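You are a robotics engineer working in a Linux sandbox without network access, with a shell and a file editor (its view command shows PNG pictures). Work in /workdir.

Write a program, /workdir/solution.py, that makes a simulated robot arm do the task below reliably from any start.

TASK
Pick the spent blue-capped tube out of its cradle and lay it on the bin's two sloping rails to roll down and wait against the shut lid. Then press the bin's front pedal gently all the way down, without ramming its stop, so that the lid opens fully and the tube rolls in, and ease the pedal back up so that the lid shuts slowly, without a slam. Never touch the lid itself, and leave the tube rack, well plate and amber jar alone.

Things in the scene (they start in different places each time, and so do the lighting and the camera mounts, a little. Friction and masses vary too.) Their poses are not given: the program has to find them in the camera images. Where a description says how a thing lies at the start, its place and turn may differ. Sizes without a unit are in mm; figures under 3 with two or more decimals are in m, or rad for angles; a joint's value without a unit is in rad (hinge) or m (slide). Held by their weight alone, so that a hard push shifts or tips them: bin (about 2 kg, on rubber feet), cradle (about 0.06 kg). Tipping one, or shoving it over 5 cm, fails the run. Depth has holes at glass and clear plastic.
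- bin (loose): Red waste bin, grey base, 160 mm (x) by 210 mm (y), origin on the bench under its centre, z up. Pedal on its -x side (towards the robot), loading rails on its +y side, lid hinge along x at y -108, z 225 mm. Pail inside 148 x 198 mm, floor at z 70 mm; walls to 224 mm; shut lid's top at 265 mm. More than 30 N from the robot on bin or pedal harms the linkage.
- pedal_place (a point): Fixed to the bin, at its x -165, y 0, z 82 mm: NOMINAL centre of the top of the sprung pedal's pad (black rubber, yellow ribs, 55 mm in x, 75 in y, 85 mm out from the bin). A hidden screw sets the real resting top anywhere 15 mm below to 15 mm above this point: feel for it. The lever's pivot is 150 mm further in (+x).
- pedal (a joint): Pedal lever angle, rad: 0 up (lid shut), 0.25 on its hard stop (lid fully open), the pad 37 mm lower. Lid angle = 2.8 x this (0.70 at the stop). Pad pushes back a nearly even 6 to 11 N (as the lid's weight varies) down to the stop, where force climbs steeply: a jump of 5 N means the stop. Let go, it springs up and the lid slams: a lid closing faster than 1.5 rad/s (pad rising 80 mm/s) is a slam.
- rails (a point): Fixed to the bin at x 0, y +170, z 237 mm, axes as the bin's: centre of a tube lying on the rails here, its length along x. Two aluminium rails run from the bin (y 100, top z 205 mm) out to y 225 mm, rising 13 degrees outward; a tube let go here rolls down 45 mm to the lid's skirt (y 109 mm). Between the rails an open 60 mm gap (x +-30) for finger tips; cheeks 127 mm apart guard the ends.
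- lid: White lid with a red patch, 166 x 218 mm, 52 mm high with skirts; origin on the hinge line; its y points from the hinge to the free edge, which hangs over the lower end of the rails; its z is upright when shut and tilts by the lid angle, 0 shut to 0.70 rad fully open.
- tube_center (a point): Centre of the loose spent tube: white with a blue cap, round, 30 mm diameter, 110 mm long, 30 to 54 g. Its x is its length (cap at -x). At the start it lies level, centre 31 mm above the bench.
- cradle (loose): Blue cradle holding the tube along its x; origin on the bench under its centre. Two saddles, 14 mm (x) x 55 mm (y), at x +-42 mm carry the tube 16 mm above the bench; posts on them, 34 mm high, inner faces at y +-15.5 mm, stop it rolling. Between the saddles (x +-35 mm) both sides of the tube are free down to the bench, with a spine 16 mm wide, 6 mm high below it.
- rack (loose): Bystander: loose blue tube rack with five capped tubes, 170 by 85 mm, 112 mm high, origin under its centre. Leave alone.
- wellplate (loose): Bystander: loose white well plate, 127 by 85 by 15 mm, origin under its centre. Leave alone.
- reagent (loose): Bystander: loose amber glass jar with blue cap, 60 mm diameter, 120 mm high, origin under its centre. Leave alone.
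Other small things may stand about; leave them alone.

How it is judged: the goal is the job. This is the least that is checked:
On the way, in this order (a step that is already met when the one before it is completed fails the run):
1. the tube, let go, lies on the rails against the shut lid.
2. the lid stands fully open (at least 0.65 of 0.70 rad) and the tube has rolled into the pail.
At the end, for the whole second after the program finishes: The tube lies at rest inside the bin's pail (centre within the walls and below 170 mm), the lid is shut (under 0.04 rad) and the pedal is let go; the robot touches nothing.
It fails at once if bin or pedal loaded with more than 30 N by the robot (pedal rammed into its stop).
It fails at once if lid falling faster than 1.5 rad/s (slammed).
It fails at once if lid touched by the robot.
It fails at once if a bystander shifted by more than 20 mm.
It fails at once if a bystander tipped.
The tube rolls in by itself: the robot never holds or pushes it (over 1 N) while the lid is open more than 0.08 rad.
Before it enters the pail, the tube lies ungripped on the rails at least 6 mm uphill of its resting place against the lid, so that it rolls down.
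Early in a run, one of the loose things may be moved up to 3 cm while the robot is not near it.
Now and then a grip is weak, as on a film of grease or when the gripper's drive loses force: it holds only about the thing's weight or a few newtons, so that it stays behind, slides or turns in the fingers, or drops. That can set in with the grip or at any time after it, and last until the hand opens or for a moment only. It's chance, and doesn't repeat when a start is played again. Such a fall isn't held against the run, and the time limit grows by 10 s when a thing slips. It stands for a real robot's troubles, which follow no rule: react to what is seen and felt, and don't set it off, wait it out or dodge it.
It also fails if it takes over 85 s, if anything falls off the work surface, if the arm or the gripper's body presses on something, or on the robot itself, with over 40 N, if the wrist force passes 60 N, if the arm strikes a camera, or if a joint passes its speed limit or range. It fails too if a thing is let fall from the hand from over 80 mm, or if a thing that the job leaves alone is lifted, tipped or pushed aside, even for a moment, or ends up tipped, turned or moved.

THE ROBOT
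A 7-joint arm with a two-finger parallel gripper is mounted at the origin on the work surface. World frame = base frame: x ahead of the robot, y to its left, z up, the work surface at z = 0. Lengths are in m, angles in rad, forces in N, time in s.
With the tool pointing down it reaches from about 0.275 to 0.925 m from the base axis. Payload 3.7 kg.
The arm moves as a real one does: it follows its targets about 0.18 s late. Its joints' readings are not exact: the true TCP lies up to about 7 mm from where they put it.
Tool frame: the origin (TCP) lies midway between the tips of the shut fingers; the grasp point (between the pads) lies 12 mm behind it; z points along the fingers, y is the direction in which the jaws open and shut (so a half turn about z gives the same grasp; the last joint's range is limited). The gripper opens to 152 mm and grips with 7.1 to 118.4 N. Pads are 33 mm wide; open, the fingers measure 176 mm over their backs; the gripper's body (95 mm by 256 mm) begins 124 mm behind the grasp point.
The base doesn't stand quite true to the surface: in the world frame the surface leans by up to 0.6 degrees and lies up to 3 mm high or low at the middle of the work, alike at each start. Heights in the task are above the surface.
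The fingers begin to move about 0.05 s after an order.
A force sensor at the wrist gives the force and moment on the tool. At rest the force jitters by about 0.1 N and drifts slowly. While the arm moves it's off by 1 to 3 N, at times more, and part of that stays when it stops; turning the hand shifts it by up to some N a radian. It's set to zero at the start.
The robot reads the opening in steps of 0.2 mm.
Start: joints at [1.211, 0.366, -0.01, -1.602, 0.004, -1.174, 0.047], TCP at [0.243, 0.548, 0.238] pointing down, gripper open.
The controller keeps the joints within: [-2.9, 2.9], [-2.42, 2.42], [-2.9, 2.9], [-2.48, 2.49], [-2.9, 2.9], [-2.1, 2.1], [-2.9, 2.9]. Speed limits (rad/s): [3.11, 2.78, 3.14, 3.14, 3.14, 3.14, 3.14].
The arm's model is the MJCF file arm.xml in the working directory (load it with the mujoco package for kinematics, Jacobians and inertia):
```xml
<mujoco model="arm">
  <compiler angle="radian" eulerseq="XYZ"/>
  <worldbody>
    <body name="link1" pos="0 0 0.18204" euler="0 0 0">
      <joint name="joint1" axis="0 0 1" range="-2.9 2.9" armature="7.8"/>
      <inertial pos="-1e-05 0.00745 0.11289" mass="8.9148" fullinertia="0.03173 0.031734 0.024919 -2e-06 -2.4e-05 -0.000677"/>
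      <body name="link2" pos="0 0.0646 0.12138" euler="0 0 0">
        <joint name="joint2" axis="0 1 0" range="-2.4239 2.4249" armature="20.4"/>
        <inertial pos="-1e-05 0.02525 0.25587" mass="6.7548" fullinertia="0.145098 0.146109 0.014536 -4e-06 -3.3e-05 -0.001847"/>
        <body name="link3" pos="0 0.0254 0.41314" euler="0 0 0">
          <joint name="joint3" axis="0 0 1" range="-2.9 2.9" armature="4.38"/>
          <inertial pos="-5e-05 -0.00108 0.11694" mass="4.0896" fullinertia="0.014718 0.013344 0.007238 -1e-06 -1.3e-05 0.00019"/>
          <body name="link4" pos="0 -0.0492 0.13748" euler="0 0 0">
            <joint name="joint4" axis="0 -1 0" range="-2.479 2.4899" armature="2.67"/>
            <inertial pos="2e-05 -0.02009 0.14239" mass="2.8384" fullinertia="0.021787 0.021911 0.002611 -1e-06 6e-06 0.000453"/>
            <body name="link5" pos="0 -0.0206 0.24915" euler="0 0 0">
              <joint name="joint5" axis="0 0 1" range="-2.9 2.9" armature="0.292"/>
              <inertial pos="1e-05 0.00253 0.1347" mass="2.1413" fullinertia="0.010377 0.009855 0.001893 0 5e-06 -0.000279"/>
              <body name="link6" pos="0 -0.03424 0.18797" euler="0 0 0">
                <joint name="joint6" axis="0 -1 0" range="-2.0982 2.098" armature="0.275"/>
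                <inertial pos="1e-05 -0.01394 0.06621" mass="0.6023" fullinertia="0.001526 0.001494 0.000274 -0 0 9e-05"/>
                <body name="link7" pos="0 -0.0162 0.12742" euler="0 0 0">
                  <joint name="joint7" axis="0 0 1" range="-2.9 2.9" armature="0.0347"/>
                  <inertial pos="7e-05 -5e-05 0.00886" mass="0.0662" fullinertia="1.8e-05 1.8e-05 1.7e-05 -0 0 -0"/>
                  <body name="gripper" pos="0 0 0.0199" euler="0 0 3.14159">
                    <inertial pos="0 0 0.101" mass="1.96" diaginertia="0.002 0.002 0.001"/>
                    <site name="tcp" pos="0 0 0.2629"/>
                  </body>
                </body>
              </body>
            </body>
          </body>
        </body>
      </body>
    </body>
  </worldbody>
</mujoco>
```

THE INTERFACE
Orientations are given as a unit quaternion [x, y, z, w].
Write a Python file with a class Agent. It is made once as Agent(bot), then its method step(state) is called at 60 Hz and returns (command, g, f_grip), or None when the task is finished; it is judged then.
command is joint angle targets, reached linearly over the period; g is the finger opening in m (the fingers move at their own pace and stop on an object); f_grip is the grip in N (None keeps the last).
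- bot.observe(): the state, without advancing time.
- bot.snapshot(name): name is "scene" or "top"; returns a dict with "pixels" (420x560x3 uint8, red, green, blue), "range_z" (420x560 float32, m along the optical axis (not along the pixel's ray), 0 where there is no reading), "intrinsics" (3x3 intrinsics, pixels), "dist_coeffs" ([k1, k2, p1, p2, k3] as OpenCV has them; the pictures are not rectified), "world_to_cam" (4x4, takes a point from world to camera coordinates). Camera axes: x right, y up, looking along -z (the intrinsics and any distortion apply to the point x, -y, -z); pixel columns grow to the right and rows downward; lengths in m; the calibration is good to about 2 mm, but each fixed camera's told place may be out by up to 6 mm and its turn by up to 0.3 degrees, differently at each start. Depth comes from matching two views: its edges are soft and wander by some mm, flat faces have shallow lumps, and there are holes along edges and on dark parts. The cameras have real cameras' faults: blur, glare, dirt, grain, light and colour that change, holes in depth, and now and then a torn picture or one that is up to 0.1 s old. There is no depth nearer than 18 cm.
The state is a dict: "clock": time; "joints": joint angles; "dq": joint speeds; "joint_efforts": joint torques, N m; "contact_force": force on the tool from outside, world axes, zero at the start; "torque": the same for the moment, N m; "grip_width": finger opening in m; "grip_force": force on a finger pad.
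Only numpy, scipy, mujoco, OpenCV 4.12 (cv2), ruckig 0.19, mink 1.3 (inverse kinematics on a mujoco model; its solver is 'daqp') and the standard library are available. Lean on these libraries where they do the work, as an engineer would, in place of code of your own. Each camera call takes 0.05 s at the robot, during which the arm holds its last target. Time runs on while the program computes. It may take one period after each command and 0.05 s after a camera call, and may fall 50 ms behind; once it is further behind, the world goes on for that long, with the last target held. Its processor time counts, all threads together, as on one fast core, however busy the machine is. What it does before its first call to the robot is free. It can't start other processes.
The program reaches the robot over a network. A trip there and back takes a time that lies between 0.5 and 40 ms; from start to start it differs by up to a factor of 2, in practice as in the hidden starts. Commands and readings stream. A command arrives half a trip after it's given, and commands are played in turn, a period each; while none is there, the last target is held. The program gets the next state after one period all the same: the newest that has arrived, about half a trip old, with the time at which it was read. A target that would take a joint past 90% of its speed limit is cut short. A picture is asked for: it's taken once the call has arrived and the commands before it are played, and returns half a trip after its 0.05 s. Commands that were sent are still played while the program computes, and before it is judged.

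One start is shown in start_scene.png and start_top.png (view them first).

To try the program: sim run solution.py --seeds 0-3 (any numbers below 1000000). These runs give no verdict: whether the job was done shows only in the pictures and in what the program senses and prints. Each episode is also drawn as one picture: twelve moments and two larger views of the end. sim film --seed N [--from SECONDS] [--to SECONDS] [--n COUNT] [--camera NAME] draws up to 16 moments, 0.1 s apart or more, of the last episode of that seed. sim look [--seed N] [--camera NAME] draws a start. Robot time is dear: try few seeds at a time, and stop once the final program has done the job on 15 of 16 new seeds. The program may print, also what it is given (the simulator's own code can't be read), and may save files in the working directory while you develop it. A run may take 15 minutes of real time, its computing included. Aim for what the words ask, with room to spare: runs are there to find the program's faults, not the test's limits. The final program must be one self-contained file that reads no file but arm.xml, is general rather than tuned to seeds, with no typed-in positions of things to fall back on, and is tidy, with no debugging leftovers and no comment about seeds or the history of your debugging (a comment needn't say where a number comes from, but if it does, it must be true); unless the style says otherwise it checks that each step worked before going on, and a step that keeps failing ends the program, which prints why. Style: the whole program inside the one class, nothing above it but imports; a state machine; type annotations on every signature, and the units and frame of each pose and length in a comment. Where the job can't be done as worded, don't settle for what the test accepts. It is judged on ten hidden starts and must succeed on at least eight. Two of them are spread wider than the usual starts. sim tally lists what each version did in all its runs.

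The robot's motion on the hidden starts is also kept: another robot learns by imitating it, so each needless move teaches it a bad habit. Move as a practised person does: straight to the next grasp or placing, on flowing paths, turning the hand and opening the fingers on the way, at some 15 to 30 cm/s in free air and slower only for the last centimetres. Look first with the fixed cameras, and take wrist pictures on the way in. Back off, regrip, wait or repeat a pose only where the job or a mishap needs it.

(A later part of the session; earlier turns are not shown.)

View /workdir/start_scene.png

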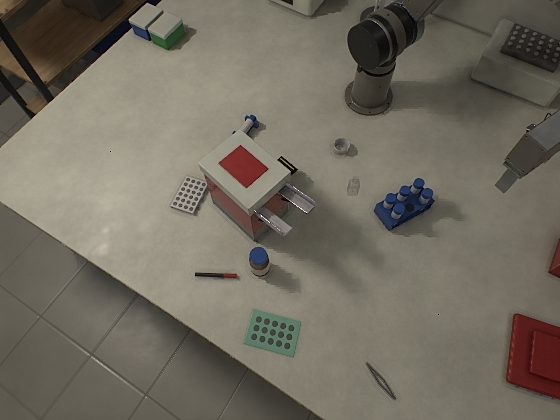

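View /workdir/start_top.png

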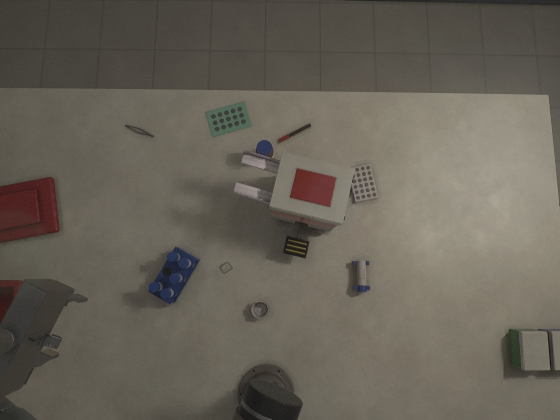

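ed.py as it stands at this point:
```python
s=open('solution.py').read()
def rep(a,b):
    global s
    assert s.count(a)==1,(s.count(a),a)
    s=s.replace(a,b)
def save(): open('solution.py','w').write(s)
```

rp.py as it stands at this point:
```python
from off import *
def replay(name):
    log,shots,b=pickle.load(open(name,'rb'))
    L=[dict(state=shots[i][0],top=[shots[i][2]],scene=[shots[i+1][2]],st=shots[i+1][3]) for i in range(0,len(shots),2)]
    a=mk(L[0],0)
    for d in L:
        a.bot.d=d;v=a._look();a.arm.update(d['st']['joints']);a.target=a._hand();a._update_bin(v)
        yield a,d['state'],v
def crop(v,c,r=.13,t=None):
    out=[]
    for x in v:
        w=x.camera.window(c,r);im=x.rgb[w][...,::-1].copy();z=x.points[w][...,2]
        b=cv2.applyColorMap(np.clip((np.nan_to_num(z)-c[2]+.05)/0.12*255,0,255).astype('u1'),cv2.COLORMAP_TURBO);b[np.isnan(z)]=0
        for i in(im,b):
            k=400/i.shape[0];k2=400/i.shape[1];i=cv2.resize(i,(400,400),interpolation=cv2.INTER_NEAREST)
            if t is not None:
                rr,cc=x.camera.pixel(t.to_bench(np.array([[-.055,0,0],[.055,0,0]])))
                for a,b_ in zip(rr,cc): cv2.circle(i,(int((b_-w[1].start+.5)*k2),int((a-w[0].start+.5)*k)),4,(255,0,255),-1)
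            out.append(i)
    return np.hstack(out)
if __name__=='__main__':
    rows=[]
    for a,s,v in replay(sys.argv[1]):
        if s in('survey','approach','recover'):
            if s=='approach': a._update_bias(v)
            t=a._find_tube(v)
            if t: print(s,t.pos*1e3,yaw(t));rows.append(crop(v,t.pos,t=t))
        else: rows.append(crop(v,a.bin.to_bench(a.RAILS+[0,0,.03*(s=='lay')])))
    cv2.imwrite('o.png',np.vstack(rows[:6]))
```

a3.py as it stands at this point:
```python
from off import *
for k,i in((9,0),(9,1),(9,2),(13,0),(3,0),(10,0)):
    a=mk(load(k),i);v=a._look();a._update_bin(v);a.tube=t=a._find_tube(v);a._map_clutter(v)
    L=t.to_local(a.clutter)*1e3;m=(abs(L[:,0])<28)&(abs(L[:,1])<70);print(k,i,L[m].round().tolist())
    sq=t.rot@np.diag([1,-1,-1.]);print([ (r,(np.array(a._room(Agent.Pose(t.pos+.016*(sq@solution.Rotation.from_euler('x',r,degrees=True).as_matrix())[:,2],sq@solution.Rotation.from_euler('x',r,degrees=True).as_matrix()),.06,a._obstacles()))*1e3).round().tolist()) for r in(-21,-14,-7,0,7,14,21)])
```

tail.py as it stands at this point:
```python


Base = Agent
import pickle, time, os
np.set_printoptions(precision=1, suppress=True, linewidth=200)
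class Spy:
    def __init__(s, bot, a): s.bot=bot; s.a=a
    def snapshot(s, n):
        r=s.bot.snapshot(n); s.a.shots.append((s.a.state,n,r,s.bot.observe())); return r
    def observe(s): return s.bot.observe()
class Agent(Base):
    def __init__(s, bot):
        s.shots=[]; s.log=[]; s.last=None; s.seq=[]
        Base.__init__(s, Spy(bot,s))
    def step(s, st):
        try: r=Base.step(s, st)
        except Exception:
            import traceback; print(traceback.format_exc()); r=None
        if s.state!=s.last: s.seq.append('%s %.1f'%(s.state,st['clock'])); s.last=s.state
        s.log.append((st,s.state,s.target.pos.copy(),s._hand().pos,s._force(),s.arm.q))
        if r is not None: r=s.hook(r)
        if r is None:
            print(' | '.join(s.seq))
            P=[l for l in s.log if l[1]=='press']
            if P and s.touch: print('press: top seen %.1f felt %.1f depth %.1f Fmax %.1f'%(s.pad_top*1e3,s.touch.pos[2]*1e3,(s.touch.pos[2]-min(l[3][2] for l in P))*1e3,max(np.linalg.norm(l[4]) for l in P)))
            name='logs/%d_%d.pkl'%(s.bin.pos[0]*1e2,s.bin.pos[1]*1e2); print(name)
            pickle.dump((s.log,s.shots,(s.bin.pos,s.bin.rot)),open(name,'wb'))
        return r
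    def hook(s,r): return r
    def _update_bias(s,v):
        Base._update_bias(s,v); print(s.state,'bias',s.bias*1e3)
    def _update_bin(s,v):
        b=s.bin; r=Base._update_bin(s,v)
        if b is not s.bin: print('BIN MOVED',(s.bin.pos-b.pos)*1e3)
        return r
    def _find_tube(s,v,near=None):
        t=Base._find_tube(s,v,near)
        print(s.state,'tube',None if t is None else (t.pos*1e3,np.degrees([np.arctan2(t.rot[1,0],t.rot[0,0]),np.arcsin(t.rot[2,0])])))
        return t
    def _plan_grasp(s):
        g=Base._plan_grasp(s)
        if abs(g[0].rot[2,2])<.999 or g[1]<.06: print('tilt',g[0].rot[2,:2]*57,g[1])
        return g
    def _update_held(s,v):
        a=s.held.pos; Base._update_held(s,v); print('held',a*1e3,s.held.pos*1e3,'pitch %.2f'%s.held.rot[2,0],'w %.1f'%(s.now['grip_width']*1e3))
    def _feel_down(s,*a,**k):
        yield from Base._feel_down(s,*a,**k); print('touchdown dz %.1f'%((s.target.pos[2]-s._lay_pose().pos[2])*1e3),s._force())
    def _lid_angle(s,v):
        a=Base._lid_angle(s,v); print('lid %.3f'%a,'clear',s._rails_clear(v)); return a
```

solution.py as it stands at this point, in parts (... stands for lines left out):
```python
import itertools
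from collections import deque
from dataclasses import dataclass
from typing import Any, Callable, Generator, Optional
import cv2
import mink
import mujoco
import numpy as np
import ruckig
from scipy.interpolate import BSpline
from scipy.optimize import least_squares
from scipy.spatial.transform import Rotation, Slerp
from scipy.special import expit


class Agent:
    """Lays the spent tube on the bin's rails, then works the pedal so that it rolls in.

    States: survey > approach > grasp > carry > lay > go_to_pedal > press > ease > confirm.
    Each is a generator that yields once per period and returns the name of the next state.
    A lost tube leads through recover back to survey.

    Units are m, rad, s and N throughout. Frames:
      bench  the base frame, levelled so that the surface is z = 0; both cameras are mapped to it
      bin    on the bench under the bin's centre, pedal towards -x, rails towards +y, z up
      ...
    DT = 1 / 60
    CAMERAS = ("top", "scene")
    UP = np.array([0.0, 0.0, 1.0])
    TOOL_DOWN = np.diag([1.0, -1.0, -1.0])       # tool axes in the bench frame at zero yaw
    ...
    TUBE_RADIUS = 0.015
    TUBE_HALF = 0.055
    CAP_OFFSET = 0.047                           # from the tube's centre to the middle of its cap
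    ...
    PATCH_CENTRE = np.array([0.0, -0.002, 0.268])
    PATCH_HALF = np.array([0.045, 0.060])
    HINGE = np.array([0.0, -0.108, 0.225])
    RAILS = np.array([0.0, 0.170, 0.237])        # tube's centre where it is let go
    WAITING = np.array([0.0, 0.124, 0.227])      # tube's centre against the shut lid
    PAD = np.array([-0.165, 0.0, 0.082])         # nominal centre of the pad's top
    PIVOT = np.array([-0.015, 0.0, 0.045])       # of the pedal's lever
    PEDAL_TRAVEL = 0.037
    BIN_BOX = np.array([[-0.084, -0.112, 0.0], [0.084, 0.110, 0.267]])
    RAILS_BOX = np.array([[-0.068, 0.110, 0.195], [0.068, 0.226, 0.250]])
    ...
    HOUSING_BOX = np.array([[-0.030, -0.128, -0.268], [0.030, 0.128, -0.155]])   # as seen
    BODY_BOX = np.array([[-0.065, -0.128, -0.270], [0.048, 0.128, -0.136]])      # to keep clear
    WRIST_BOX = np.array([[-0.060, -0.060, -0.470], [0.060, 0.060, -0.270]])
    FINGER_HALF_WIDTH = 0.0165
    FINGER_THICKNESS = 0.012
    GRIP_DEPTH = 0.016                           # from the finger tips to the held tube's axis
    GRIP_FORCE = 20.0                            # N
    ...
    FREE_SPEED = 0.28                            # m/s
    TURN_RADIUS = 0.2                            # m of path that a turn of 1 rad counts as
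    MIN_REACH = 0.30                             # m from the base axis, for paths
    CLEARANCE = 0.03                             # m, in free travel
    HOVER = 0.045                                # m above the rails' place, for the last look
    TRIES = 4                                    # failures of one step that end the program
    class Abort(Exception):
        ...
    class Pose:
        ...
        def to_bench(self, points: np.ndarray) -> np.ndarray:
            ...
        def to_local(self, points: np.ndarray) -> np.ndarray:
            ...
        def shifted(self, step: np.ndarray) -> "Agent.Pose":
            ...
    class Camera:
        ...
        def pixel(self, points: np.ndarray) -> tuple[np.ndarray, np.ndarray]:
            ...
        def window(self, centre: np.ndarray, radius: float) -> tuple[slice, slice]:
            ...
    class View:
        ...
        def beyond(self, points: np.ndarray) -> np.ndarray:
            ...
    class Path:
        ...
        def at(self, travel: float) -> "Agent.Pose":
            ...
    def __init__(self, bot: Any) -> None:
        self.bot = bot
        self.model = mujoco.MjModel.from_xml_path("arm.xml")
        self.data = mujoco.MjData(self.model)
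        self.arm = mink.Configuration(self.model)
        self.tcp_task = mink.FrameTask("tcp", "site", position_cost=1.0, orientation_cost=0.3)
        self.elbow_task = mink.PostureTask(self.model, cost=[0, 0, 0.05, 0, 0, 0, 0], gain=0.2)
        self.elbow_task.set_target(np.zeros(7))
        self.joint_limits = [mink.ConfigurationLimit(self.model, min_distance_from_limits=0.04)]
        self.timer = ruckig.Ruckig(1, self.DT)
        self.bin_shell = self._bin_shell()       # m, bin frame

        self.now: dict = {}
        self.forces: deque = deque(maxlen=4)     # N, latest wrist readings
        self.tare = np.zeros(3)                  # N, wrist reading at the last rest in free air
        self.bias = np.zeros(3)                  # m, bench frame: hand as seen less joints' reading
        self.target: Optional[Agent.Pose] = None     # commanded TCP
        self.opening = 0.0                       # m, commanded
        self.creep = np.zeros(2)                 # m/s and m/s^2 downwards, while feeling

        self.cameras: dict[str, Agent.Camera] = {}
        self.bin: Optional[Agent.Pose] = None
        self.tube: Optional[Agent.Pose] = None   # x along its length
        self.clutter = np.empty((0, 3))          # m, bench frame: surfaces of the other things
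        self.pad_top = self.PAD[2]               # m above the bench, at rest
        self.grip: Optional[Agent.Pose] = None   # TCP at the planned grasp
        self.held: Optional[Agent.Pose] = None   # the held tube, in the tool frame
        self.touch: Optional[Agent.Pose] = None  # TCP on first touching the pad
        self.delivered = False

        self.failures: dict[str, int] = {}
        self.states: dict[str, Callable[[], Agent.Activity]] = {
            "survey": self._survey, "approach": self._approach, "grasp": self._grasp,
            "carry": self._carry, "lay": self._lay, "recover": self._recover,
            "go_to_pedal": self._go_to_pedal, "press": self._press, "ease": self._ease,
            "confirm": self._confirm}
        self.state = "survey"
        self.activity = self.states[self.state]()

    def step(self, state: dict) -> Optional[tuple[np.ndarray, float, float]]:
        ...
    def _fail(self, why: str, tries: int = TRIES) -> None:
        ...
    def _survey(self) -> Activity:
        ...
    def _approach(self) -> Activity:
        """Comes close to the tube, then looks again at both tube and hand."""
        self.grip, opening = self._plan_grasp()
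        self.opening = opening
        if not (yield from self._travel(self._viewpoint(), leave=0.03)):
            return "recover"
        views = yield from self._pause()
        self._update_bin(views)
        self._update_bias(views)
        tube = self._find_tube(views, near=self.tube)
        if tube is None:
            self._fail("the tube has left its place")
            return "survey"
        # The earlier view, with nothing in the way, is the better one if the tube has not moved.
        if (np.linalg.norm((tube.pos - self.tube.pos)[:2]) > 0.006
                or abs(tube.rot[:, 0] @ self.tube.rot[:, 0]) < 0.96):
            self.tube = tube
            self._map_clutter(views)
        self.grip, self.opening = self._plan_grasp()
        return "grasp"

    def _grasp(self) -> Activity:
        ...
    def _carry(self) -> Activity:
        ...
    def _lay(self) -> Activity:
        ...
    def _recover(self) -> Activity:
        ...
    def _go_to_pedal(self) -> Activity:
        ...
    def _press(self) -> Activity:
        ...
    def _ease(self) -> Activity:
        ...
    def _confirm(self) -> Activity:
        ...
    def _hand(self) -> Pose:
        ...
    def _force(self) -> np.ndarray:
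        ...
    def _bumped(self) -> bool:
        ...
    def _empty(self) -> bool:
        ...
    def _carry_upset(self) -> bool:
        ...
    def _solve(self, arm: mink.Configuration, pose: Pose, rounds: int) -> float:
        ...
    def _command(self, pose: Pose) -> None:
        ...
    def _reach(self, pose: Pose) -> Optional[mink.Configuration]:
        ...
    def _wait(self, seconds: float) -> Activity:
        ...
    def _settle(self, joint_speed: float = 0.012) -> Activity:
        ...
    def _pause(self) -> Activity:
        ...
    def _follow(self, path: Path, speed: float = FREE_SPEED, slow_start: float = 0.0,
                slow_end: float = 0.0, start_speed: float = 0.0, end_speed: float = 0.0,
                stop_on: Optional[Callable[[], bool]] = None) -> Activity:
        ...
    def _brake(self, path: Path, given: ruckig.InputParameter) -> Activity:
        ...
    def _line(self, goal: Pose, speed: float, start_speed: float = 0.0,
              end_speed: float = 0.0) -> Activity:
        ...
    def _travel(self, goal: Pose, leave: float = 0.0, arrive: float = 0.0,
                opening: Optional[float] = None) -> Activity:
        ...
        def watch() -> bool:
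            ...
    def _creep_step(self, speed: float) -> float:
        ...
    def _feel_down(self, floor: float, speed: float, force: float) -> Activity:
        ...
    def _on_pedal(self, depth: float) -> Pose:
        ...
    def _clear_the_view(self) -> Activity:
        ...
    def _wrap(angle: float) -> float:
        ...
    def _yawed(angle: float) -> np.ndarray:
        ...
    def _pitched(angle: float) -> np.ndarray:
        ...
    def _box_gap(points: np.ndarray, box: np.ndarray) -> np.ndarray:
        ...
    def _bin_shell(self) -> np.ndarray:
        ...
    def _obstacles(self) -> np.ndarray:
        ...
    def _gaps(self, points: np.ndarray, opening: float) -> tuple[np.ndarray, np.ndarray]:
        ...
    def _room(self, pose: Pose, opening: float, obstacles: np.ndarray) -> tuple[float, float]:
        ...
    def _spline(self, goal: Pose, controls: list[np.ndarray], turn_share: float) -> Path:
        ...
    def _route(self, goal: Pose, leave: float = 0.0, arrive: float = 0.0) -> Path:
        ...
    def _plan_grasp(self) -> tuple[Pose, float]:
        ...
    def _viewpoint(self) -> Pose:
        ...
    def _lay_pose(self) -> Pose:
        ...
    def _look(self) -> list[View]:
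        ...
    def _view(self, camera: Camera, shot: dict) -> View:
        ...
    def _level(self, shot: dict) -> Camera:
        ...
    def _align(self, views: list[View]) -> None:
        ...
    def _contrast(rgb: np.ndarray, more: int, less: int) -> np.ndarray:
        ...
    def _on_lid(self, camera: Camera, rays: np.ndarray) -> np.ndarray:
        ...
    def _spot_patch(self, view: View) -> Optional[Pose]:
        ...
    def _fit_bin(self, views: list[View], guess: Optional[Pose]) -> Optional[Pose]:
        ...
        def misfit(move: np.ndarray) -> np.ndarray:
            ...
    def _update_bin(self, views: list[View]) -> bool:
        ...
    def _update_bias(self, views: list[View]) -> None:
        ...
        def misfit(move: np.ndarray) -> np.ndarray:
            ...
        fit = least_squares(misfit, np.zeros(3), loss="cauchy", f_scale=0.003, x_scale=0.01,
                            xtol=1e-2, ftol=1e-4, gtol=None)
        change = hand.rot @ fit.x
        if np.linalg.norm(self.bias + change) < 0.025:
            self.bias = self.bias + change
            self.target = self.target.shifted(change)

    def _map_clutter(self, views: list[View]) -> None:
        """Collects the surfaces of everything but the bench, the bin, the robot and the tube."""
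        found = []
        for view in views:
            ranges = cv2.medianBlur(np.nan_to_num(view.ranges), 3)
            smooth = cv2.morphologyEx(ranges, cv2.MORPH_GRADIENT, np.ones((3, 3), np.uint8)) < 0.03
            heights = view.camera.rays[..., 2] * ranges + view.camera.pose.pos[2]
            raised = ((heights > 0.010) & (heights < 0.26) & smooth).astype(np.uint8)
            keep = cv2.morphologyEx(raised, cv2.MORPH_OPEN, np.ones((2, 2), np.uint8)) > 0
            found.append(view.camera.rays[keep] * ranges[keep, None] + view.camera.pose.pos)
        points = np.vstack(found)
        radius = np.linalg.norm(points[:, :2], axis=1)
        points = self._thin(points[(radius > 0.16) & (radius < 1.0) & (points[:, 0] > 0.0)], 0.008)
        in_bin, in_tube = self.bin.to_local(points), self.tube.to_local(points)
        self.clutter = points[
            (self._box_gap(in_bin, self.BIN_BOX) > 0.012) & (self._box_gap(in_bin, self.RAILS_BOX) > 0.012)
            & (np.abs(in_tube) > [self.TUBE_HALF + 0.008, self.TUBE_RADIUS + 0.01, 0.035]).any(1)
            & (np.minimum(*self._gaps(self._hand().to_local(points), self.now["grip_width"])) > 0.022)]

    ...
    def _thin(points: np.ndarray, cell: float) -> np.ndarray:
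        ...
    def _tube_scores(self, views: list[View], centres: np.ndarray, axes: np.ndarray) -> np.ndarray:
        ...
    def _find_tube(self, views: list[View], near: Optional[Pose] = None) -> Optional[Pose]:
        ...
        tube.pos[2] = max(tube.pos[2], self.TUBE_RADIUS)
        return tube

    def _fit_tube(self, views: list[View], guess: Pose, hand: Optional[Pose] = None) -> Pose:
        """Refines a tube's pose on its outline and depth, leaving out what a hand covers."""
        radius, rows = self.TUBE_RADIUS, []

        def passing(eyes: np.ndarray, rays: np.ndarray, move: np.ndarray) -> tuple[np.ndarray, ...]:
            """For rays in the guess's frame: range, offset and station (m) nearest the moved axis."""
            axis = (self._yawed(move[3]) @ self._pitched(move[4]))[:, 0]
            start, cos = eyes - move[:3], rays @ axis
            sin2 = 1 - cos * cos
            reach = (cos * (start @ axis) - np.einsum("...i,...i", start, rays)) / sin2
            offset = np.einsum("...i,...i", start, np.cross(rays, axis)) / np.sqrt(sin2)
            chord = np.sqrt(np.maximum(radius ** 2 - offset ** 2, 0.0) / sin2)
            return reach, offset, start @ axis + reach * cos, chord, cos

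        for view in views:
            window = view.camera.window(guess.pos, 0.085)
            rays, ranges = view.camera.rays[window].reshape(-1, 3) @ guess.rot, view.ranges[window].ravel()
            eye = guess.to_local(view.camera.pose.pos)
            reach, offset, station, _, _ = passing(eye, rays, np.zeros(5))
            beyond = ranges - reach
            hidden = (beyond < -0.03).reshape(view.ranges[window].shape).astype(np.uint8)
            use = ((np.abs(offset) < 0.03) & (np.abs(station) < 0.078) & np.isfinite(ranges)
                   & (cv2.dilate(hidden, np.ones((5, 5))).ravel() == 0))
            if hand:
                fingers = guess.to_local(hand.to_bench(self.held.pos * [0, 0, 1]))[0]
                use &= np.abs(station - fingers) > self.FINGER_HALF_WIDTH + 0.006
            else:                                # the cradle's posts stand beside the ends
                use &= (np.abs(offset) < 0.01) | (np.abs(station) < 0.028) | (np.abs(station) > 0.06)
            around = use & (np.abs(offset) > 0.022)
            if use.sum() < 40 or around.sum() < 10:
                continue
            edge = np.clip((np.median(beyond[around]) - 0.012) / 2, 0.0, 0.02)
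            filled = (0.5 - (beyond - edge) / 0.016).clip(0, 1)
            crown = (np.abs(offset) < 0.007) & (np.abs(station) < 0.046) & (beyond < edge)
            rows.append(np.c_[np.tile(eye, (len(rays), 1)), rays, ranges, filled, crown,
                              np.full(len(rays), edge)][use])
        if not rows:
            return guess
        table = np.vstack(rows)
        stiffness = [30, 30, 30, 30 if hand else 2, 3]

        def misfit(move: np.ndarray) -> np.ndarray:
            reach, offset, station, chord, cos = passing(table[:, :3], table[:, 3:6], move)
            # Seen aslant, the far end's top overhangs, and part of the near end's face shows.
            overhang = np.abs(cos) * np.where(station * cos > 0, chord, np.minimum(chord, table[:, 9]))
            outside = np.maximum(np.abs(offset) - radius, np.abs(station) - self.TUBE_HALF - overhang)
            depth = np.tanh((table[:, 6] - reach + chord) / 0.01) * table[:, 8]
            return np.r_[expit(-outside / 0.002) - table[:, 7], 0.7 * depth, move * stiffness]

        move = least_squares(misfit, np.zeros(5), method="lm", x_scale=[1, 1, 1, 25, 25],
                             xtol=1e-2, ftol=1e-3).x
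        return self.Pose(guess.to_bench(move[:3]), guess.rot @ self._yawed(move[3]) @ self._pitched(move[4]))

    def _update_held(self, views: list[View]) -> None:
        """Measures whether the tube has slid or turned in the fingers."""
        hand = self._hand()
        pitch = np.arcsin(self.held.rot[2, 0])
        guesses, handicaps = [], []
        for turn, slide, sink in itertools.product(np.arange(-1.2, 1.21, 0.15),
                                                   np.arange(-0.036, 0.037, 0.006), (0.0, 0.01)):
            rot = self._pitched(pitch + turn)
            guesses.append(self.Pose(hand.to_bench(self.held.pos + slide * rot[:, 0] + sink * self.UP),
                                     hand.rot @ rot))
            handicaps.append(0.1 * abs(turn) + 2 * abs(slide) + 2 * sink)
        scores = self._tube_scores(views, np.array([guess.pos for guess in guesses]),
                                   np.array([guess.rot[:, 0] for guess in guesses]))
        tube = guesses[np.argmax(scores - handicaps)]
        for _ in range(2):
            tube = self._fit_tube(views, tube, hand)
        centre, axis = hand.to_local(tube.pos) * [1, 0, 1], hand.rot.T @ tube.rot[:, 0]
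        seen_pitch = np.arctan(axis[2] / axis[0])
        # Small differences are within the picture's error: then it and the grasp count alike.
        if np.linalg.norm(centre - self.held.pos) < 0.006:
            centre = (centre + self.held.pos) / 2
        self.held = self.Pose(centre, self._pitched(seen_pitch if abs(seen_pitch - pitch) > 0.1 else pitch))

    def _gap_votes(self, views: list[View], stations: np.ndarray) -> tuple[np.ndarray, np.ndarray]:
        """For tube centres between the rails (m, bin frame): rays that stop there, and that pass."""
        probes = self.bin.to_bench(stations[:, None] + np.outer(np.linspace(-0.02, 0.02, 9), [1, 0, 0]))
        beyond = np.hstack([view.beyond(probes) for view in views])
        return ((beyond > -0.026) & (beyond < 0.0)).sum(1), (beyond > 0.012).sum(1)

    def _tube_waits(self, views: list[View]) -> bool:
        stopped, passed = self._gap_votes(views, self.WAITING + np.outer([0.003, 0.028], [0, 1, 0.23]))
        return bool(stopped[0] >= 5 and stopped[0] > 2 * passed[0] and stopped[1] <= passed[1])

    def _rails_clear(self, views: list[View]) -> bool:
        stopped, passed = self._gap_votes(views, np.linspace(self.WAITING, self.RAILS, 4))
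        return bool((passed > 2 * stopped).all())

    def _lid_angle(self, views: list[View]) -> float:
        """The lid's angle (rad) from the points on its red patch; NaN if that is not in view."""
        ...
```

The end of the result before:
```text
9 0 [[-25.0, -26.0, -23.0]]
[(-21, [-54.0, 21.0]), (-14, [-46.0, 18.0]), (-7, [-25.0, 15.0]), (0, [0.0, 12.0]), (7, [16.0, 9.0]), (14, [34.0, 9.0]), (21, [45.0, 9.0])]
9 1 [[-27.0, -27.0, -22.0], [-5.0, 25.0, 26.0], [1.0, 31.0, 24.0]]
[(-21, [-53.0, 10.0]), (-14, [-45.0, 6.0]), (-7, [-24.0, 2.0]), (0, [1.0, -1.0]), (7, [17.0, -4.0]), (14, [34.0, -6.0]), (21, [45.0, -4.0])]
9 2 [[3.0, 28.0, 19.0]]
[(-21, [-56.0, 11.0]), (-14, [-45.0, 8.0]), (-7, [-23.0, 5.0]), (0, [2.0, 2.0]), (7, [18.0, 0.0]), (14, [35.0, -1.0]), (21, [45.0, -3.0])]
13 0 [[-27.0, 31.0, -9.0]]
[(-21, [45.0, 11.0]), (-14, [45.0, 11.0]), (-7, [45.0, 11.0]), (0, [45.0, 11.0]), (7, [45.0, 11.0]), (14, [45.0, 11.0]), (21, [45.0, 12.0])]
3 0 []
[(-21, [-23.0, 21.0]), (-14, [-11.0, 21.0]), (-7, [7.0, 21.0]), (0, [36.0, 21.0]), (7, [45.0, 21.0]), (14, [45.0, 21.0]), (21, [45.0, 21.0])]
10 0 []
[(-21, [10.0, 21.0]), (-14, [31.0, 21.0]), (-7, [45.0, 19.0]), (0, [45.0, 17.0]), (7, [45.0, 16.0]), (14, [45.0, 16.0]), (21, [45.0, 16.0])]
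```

```bash
cd /workdir; python - <<'E'
import ed
from ed import *
def between(a,b,new):
    i=ed.s.index(a);j=ed.s.index(b,i);ed.s=ed.s[:i]+new+ed.s[j:]
between('    def _map_clutter','        radius = np.linalg.norm(points[:, :2], axis=1)\n        points = self._thin','''    def _surfaces(self, view: View) -> np.ndarray:
        """Points (m, bench frame) on things lower than the lid, without those that trail off edges."""
        ranges = cv2.medianBlur(np.nan_to_num(view.ranges), 3)
        spread = cv2.morphologyEx(ranges, cv2.MORPH_GRADIENT, np.ones((3, 3), np.uint8))
        cliff = cv2.dilate(spread, np.ones((3, 3), np.uint8)) > 0.13
        heights = view.camera.rays[..., 2] * ranges + view.camera.pose.pos[2]
        raised = ((heights > 0.010) & (heights < 0.26) & (spread < 0.03) & ~cliff).astype(np.uint8)
        keep = cv2.morphologyEx(raised, cv2.MORPH_OPEN, np.ones((2, 2), np.uint8)) > 0
        return view.camera.rays[keep] * ranges[keep, None] + view.camera.pose.pos

    def _map_clutter(self, views: list[View]) -> None:
        """Collects the surfaces of everything but the bench, the bin, the robot and the tube."""
        points = np.vstack([self._surfaces(view) for view in views])
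        points = points[~np.any([view.beyond(points) > 0.015 for view in views], axis=0)]
''')
between('    def _find_tube','        def passing','''    def _find_tube(self, views: list[View]) -> Optional[Pose]:
        """The loose tube, sought in all directions from each small blue thing."""
        caps = []
        for view in views:
            blue = self._contrast(view.rgb, 2, 0)
            blue = (blue > np.median(blue[::8, ::8]) + 0.14).astype(np.uint8)
            _, labels, stats, _ = cv2.connectedComponentsWithStats(blue)
            area = stats[:, cv2.CC_STAT_AREA]
            caps.append(view.points[((area > 5) & (area < 600))[labels]])
        caps = np.vstack(caps)
        caps = caps[(caps[:, 2] > 0.018) & (caps[:, 2] < 0.31) & (caps[:, 0] > -0.1)
                    & (np.linalg.norm(caps[:, :2], axis=1) < 0.95)]
        caps = self._thin(caps, 0.007) - 0.012 * self.UP
        best, best_score = None, 0.62
        for pitch in (0.0, 0.2, -0.2, 0.45, -0.45):
            turns = [self._yawed(yaw) @ self._pitched(pitch) for yaw in np.radians(np.arange(0, 360, 10))]
            axes = np.tile([turn[:, 0] for turn in turns], (len(caps), 1))
            centres = np.repeat(caps, len(turns), axis=0) + self.CAP_OFFSET * axes
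            shown = np.any([np.abs(view.beyond(centres) + 0.013) < 0.016 for view in views], axis=0)
            likely = np.flatnonzero(shown & (centres[:, 2] - self.TUBE_HALF * abs(np.sin(pitch)) > 0.006))
            if len(likely):
                scores = self._tube_scores(views, centres[likely], axes[likely])
                pick = likely[scores.argmax()]
                if scores.max() > best_score:
                    best, best_score = self.Pose(centres[pick], turns[pick % len(turns)]), scores.max() + 0.1
            if best_score > 0.9:
                break
        if best is None:
            return None
        tube = self._fit_tube(views, self._fit_tube(views, best))
        if abs(tube.rot[2, 0]) < 0.1:
            tube.rot = self._yawed(np.arctan2(tube.rot[1, 0], tube.rot[0, 0]))
        tube.pos[2] = max(tube.pos[2], self.TUBE_RADIUS)
        return tube

    def _track_tube(self, views: list[View]) -> Optional[Pose]:
        """The tube after a possible slide over the bench; self.tube itself if it has not moved."""
        steps = np.arange(-0.04, 0.041, 0.004)
        moves = np.array(list(itertools.product(steps, steps, (0.0, -0.15, 0.15, -0.3, 0.3))))
        centres = self.tube.pos + moves * [1, 1, 0]
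        axes = Rotation.from_rotvec(np.outer(moves[:, 2], self.UP)).apply(self.tube.rot[:, 0])
        shown = np.flatnonzero(np.any([view.beyond(centres) < 0.0 for view in views], axis=0))
        if not len(shown):
            return None
        scores = self._tube_scores(views, centres[shown], axes[shown])
        scores -= 4.0 * np.linalg.norm(moves[shown, :2], axis=1) + 0.4 * np.abs(moves[shown, 2])
        if scores.max() < 0.25:
            return None
        pick = shown[scores.argmax()]
        tube = self.Pose(centres[pick], self._yawed(moves[pick, 2]) @ self.tube.rot)
        tube = self._fit_tube(views, tube, sliding=True)
        # The earlier view, with nothing in the way, is the better one if the two agree.
        same = np.linalg.norm(tube.pos - self.tube.pos) < 0.006 and tube.rot[:, 0] @ self.tube.rot[:, 0] > 0.98
        return self.tube if same else tube

    def _fit_tube(self, views: list[View], guess: Pose, sliding: bool = False) -> Pose:
        """Refines a tube's pose on its outline and depth; a sliding one keeps its height and slope."""
        radius, rows = self.TUBE_RADIUS, []

''')
between('            if hand:\n','            around = use','''            # The cradle's posts stand beside the ends.
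            use &= (np.abs(offset) < 0.01) | (np.abs(station) < 0.028) | (np.abs(station) > 0.06)
''')
rep("stiffness = [30, 30, 30, 30 if hand else 2, 3]","stiffness = [30, 30, 1e4, 12, 1e3] if sliding else [30, 30, 30, 2, 3]")
between('    def _update_held','    def _gap_votes','''    def _update_held(self, views: list[View]) -> None:
        """Measures whether the tube has slid or turned in the fingers, from what shows between them."""
        hand = self._hand()
        points = np.vstack([view.points[view.camera.window(hand.to_bench(self.held.pos), 0.1)].reshape(-1, 3)
                            for view in views])
        local = hand.to_local(points[points[:, 2] > self.bin.to_bench(self.RAILS)[2] + 0.012])
        local = local[(np.abs(local[:, 1]) < 0.009) & (np.linalg.norm(local - self.held.pos, axis=1) < 0.09)]
        if len(local) < 30:
            return
        known = np.array([self.held.pos[0], self.held.pos[2], np.arcsin(self.held.rot[2, 0])])

        def cost(seats: np.ndarray) -> np.ndarray:
            """Misfit of tube seats: rows of x and z of its centre (m, tool frame) and its pitch."""
            x, z = local[:, 0] - seats[:, :1], local[:, 2] - seats[:, 1:2]
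            cos, sin = np.cos(seats[:, 2:]), np.sin(seats[:, 2:])
            gap = np.maximum(np.abs(x * cos + z * sin) - self.TUBE_HALF,
                             np.hypot(z * cos - x * sin, local[:, 1]) - self.TUBE_RADIUS)
            stations = np.linspace(-0.05, 0.05, 21)
            core = np.stack([seats[:, :1] + stations * cos, 0 * stations * cos, seats[:, 1:2] + stations * sin], -1)
            seen_through = sum((view.beyond(hand.to_bench(core)) > 0.015).mean(1) for view in views)
            return (np.mean(gap ** 2 / (gap ** 2 + 0.004 ** 2), axis=1) + seen_through
                    + np.abs(seats - known) @ [1.5, 1.5, 0.05])

        seat = known
        for reach, counts in (((0.035, 0.012, 1.2), (11, 5, 17)), ((0.007, 0.006, 0.15), (9, 7, 7))):
            grid = np.meshgrid(*(np.linspace(-r, r, n) for r, n in zip(reach, counts)))
            seats = seat + np.stack(grid, -1).reshape(-1, 3)
            seat = seats[cost(seats).argmin()]
        # Small differences are within the picture's error: then it and the grasp count alike.
        if (np.abs(seat - known) < [0.006, 0.006, 0.12]).all():
            seat = np.r_[(seat[:2] + known[:2]) / 2, known[2]]
        self.held = self.Pose(np.array([seat[0], 0.0, seat[1]]), self._pitched(seat[2]))

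''')
between('        tube = self._find_tube(views, near','        self.grip, self.opening = self._plan_grasp()\n        return "grasp"','''        tube = self._track_tube(views)
        if tube is None:
            self._fail("the tube has left its place")
            return "survey"
        if tube is not self.tube:
            self.tube = tube
            self._map_clutter(views)
''')
save()
E
python - <<'E'
s=open('/workdir/tail.py').read()
s=s.replace("v,near=None):","v):").replace("(s,v,near)","(s,v)")
s=s.replace("    def _plan_grasp","""    def _track_tube(s,v):
        t=Base._track_tube(s,v)
        if t is not s.tube: print('TRACK',None if t is None else ((t.pos-s.tube.pos)*1e3,np.degrees(np.arctan2(t.rot[1,0],t.rot[0,0]))))
        return t
    def _plan_grasp""")
open('/workdir/tail.py','w').write(s)
E
cat > h2.py <<'E'
from rp import *
import glob
for n in sorted(glob.glob('logs/*')):
  o=[n]
  for a,s,v in replay(n):
    if s=='survey':a.tube=a._find_tube(v)
    if s=='approach':
        a._update_bias(v);T=time.process_time();t=a._track_tube(v);o+=['same' if t is a.tube else t and (t.pos-a.tube.pos)*1e3,int((time.process_time()-T)*1e3)]
        t0=a.tube;e=[]
        for k in range(8):
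            d=np.r_[np.cos(k*.8),np.sin(k*.8),0]*.028;a.tube=Agent.Pose(t0.pos+d,a._yawed(.1*(k%3-1))@t0.rot);t=a._track_tube(v);e.append(np.linalg.norm(t.pos-t0.pos)*1e3 if t else -1)
        o.append(np.array(e))
    if s=='lay':
        a._update_bias(v)
        for h0,p0 in(((0,0,-.016),0),((.015,0,-.016),0),((-.015,0,-.02),.4)):
            a.held=Agent.Pose(np.array(h0),a._pitched(p0));T=time.process_time();a._update_held(v)
            o+=[a.held.pos[[0,2]]*1e3,a.held.rot[2,0].round(2)]
        o.append(int((time.process_time()-T)*1e3))
  print(*o)
E
export OMP_NUM_THREADS=1 OPENBLAS_NUM_THREADS=1; python h2.py; python a3.py | grep -v '^\[('
```

```text
logs/58_-10.pkl same 9 [1.6 1.  2.5 1.4 1.8 2.4 1.7 3. ] [ -1.8 -16. ] 0.0 [ -4.2 -16. ] 0.0 [ -4.5 -16. ] 0.0 9 [ -1.7 -18. ] 0.15 [ -2.5 -18. ] 0.15 [ -4.5 -20. ] 0.2 10
logs/60_-17.pkl same 11 [1.4 0.4 1.1 0.9 0.9 0.7 2.  2.2] [  2.6 -16. ] 0.0 [  4.5 -16. ] 0.05 [ -4.5 -16. ] -0.0 7 [ -1.7 -20. ] 0.3 [ -2.5 -20. ] 0.3 [ -2.7 -20. ] 0.3 13
logs/60_-4.pkl same 9 [2.5 3.3 2.8 2.5 2.4 2.4 2.3 3. ] [ -0.9 -16. ] 0.0 [ -6. -16.] -0.05 [ -8. -16.] -0.05 9
logs/61_6.pkl same 10 [1.3 1.5 1.6 2.3 1.6 2.3 1.2 1.6] [  1.8 -10. ] 0.0 [  6.3 -10. ] 0.0 [  0.8 -10. ] 0.0 11
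logs/64_-12.pkl same 9 [3.  1.9 2.1 2.7 2.1 2.1 2.5 2.3] [ -1.8 -17. ] 0.0 [ -4.2 -18. ] -0.05 [ -4.5 -18. ] -0.05 9
logs/64_-4.pkl same 9 [2.8 3.2 3.1 2.6 3.2 2.5 2.6 3.1] [  0. -17.] 0.0 [  6.3 -18. ] 0.0 [  0.8 -18. ] -0.0 10
logs/66_-6.pkl same 9 [1.2 0.9 1.1 0.2 1.  1.1 1.2 1. ] [ -0.9 -16. ] 0.0 [ -0.7 -16. ] 0.0 [ -2.7 -16. ] 0.0 9
logs/68_-2.pkl same 13 [1.2 1.5 1.1 1.4 1.2 1.2 0.9 0.9] [  0.9 -16. ] 0.0 [  2.8 -16. ] 0.0 [  2.5 -16. ] 0.0 11
logs/68_15.pkl same 9 [2.4 2.3 1.2 1.3 1.4 1.  2.1 1.5] [ -1.8 -17. ] 0.0 [ -4.2 -18. ] 0.0 [ -4.5 -18. ] 0.0 12
logs/71_5.pkl same 9 [2.3 3.2 3.1 1.9 3.2 2.7 2.4 2.7] [  0. -16.] 0.0 [ -0.7 -16. ] 0.0 [ -2.7 -16. ] 0.0 11
9 0 [[-25.0, -26.0, -23.0]]
9 1 [[-27.0, -27.0, -22.0]]
9 2 []
13 0 []
3 0 []
10 0 []
```

```bash
cd /workdir; python - <<'E'
import ed
from ed import *
def between(a,b,new):
    i=ed.s.index(a);j=ed.s.index(b,i);ed.s=ed.s[:i]+new+ed.s[j:]
between('''        def cost(seats''','        # Small differences','''        def search(middle: np.ndarray, reach: tuple, counts: tuple) -> tuple[np.ndarray, np.ndarray]:
            """A grid of seats (x and z of the tube's centre in m, tool frame; pitch) and their misfits."""
            grid = np.meshgrid(*(np.linspace(-r, r, n) for r, n in zip(reach, counts)))
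            seats = middle + np.stack(grid, -1).reshape(-1, 3)
            x, z = local[:, 0] - seats[:, :1], local[:, 2] - seats[:, 1:2]
            cos, sin = np.cos(seats[:, 2:]), np.sin(seats[:, 2:])
            gap = np.maximum(np.abs(x * cos + z * sin) - self.TUBE_HALF,
                             np.hypot(z * cos - x * sin, local[:, 1]) - self.TUBE_RADIUS)
            along = np.linspace(-1, 1, 31) * (self.TUBE_HALF + 0.005)
            core = hand.to_bench(np.stack(
                [seats[:, :1] + along * cos, 0 * along * cos, seats[:, 1:2] + along * sin], -1))
            seen_through = sum((view.beyond(core) > 0.015).mean(1) for view in views)
            return seats, np.mean(gap ** 2 / (gap ** 2 + 0.004 ** 2), axis=1) + seen_through

        seats, misfits = search(known, (0.035, 0.012, 1.2), (11, 5, 17))
        seat = seats[np.argmin(misfits + np.abs(seats - known) @ [1.0, 1.0, 0.05])]
        seats, misfits = search(seat, (0.012, 0.006, 0.15), (13, 7, 7))
        seat = np.average(seats, axis=0, weights=np.exp((misfits.min() - misfits) / 0.015))
''')
save()
E
cat > h3.py <<'E'
from rp import *
import glob
for n in sorted(glob.glob('logs/*')):
  o=[n]
  for a,s,v in replay(n):
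    if s=='approach': a._update_bias(v)
    if s=='lay':
        a._update_bias(v)
        for h0,p0 in(((0,0,-.016),0),((.018,0,-.016),0),((-.018,0,-.02),.4)):
            a.held=Agent.Pose(np.array(h0),a._pitched(p0));T=time.process_time();a._update_held(v)
            o+=[a.held.pos[[0,2]]*1e3,a.held.rot[2,0].round(2)]
        o.append(int((time.process_time()-T)*1e3))
    if s=='go_to_pedal':
        t=v[0];w=t.camera.window(a.bin.to_bench(a.WAITING),.09)
        L=a.bin.to_local(t.points[w]);m=(abs(L[...,1]-.126)<.008)&(abs(L[...,0])<.07)&(abs(L[...,2]-.242)<.006)
        o+=['on rails',(np.percentile(L[m][:,0],[3,97]).mean()*1e3).round(1)]
  print(*o)
E
export OMP_NUM_THREADS=1 OPENBLAS_NUM_THREADS=1; python h3.py
```

```text
logs/58_-10.pkl [ -0.6 -16.4] 0.0 [ -1.2 -16.8] -0.01 [ -1.3 -16.8] -0.01 11 [ -5.3 -19.6] 0.17 [ -5.9 -19.3] 0.16 [ -5.3 -19.6] 0.17 13 on rails 2.5
logs/60_-17.pkl [ -0.8 -16.2] 0.0 [ -1.3 -16.4] 0.02 [ -2.2 -17.7] 0.06 9 [ -4.1 -20.1] 0.25 [ -4.1 -20.1] 0.25 [ -5.7 -21.2] 0.28 12 on rails 6.8
logs/60_-4.pkl [ -1.5 -16. ] 0.0 [ -3.2 -16. ] -0.01 [ -4.3 -16.1] -0.04 12 on rails 1.8
logs/61_6.pkl [  0.9 -13. ] 0.0 [  1.9 -10. ] -0.04 [  1.3 -10. ] -0.04 13 on rails 5.0
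logs/64_-12.pkl [ -1.1 -17.3] 0.0 [ -2.2 -18.5] -0.01 [ -2.3 -18.5] -0.01 11 on rails -4.9
logs/64_-4.pkl [ -1.8 -16.3] 0.0 [ -3.4 -16.7] -0.04 [ -3.7 -16.7] -0.04 12 on rails 1.1
logs/66_-6.pkl [ -0.5 -16.3] 0.0 [ -1.2 -16.4] 0.0 [ -1.1 -16.5] 0.01 13 on rails -0.4
logs/68_-2.pkl [  1.2 -16.6] 0.0 [  2.2 -17.3] -0.04 [  1.9 -17.5] -0.06 14 on rails -0.4
logs/68_15.pkl [ -6.1 -18.8] -0.05 [ -4.9 -18.6] -0.04 [ -6.  -18.6] -0.04 15 on rails -3.6
logs/71_5.pkl [ -0.8 -16. ] 0.0 [ -1.7 -15.9] -0.04 [ -1.6 -16. ] -0.02 13 on rails 0.4
```

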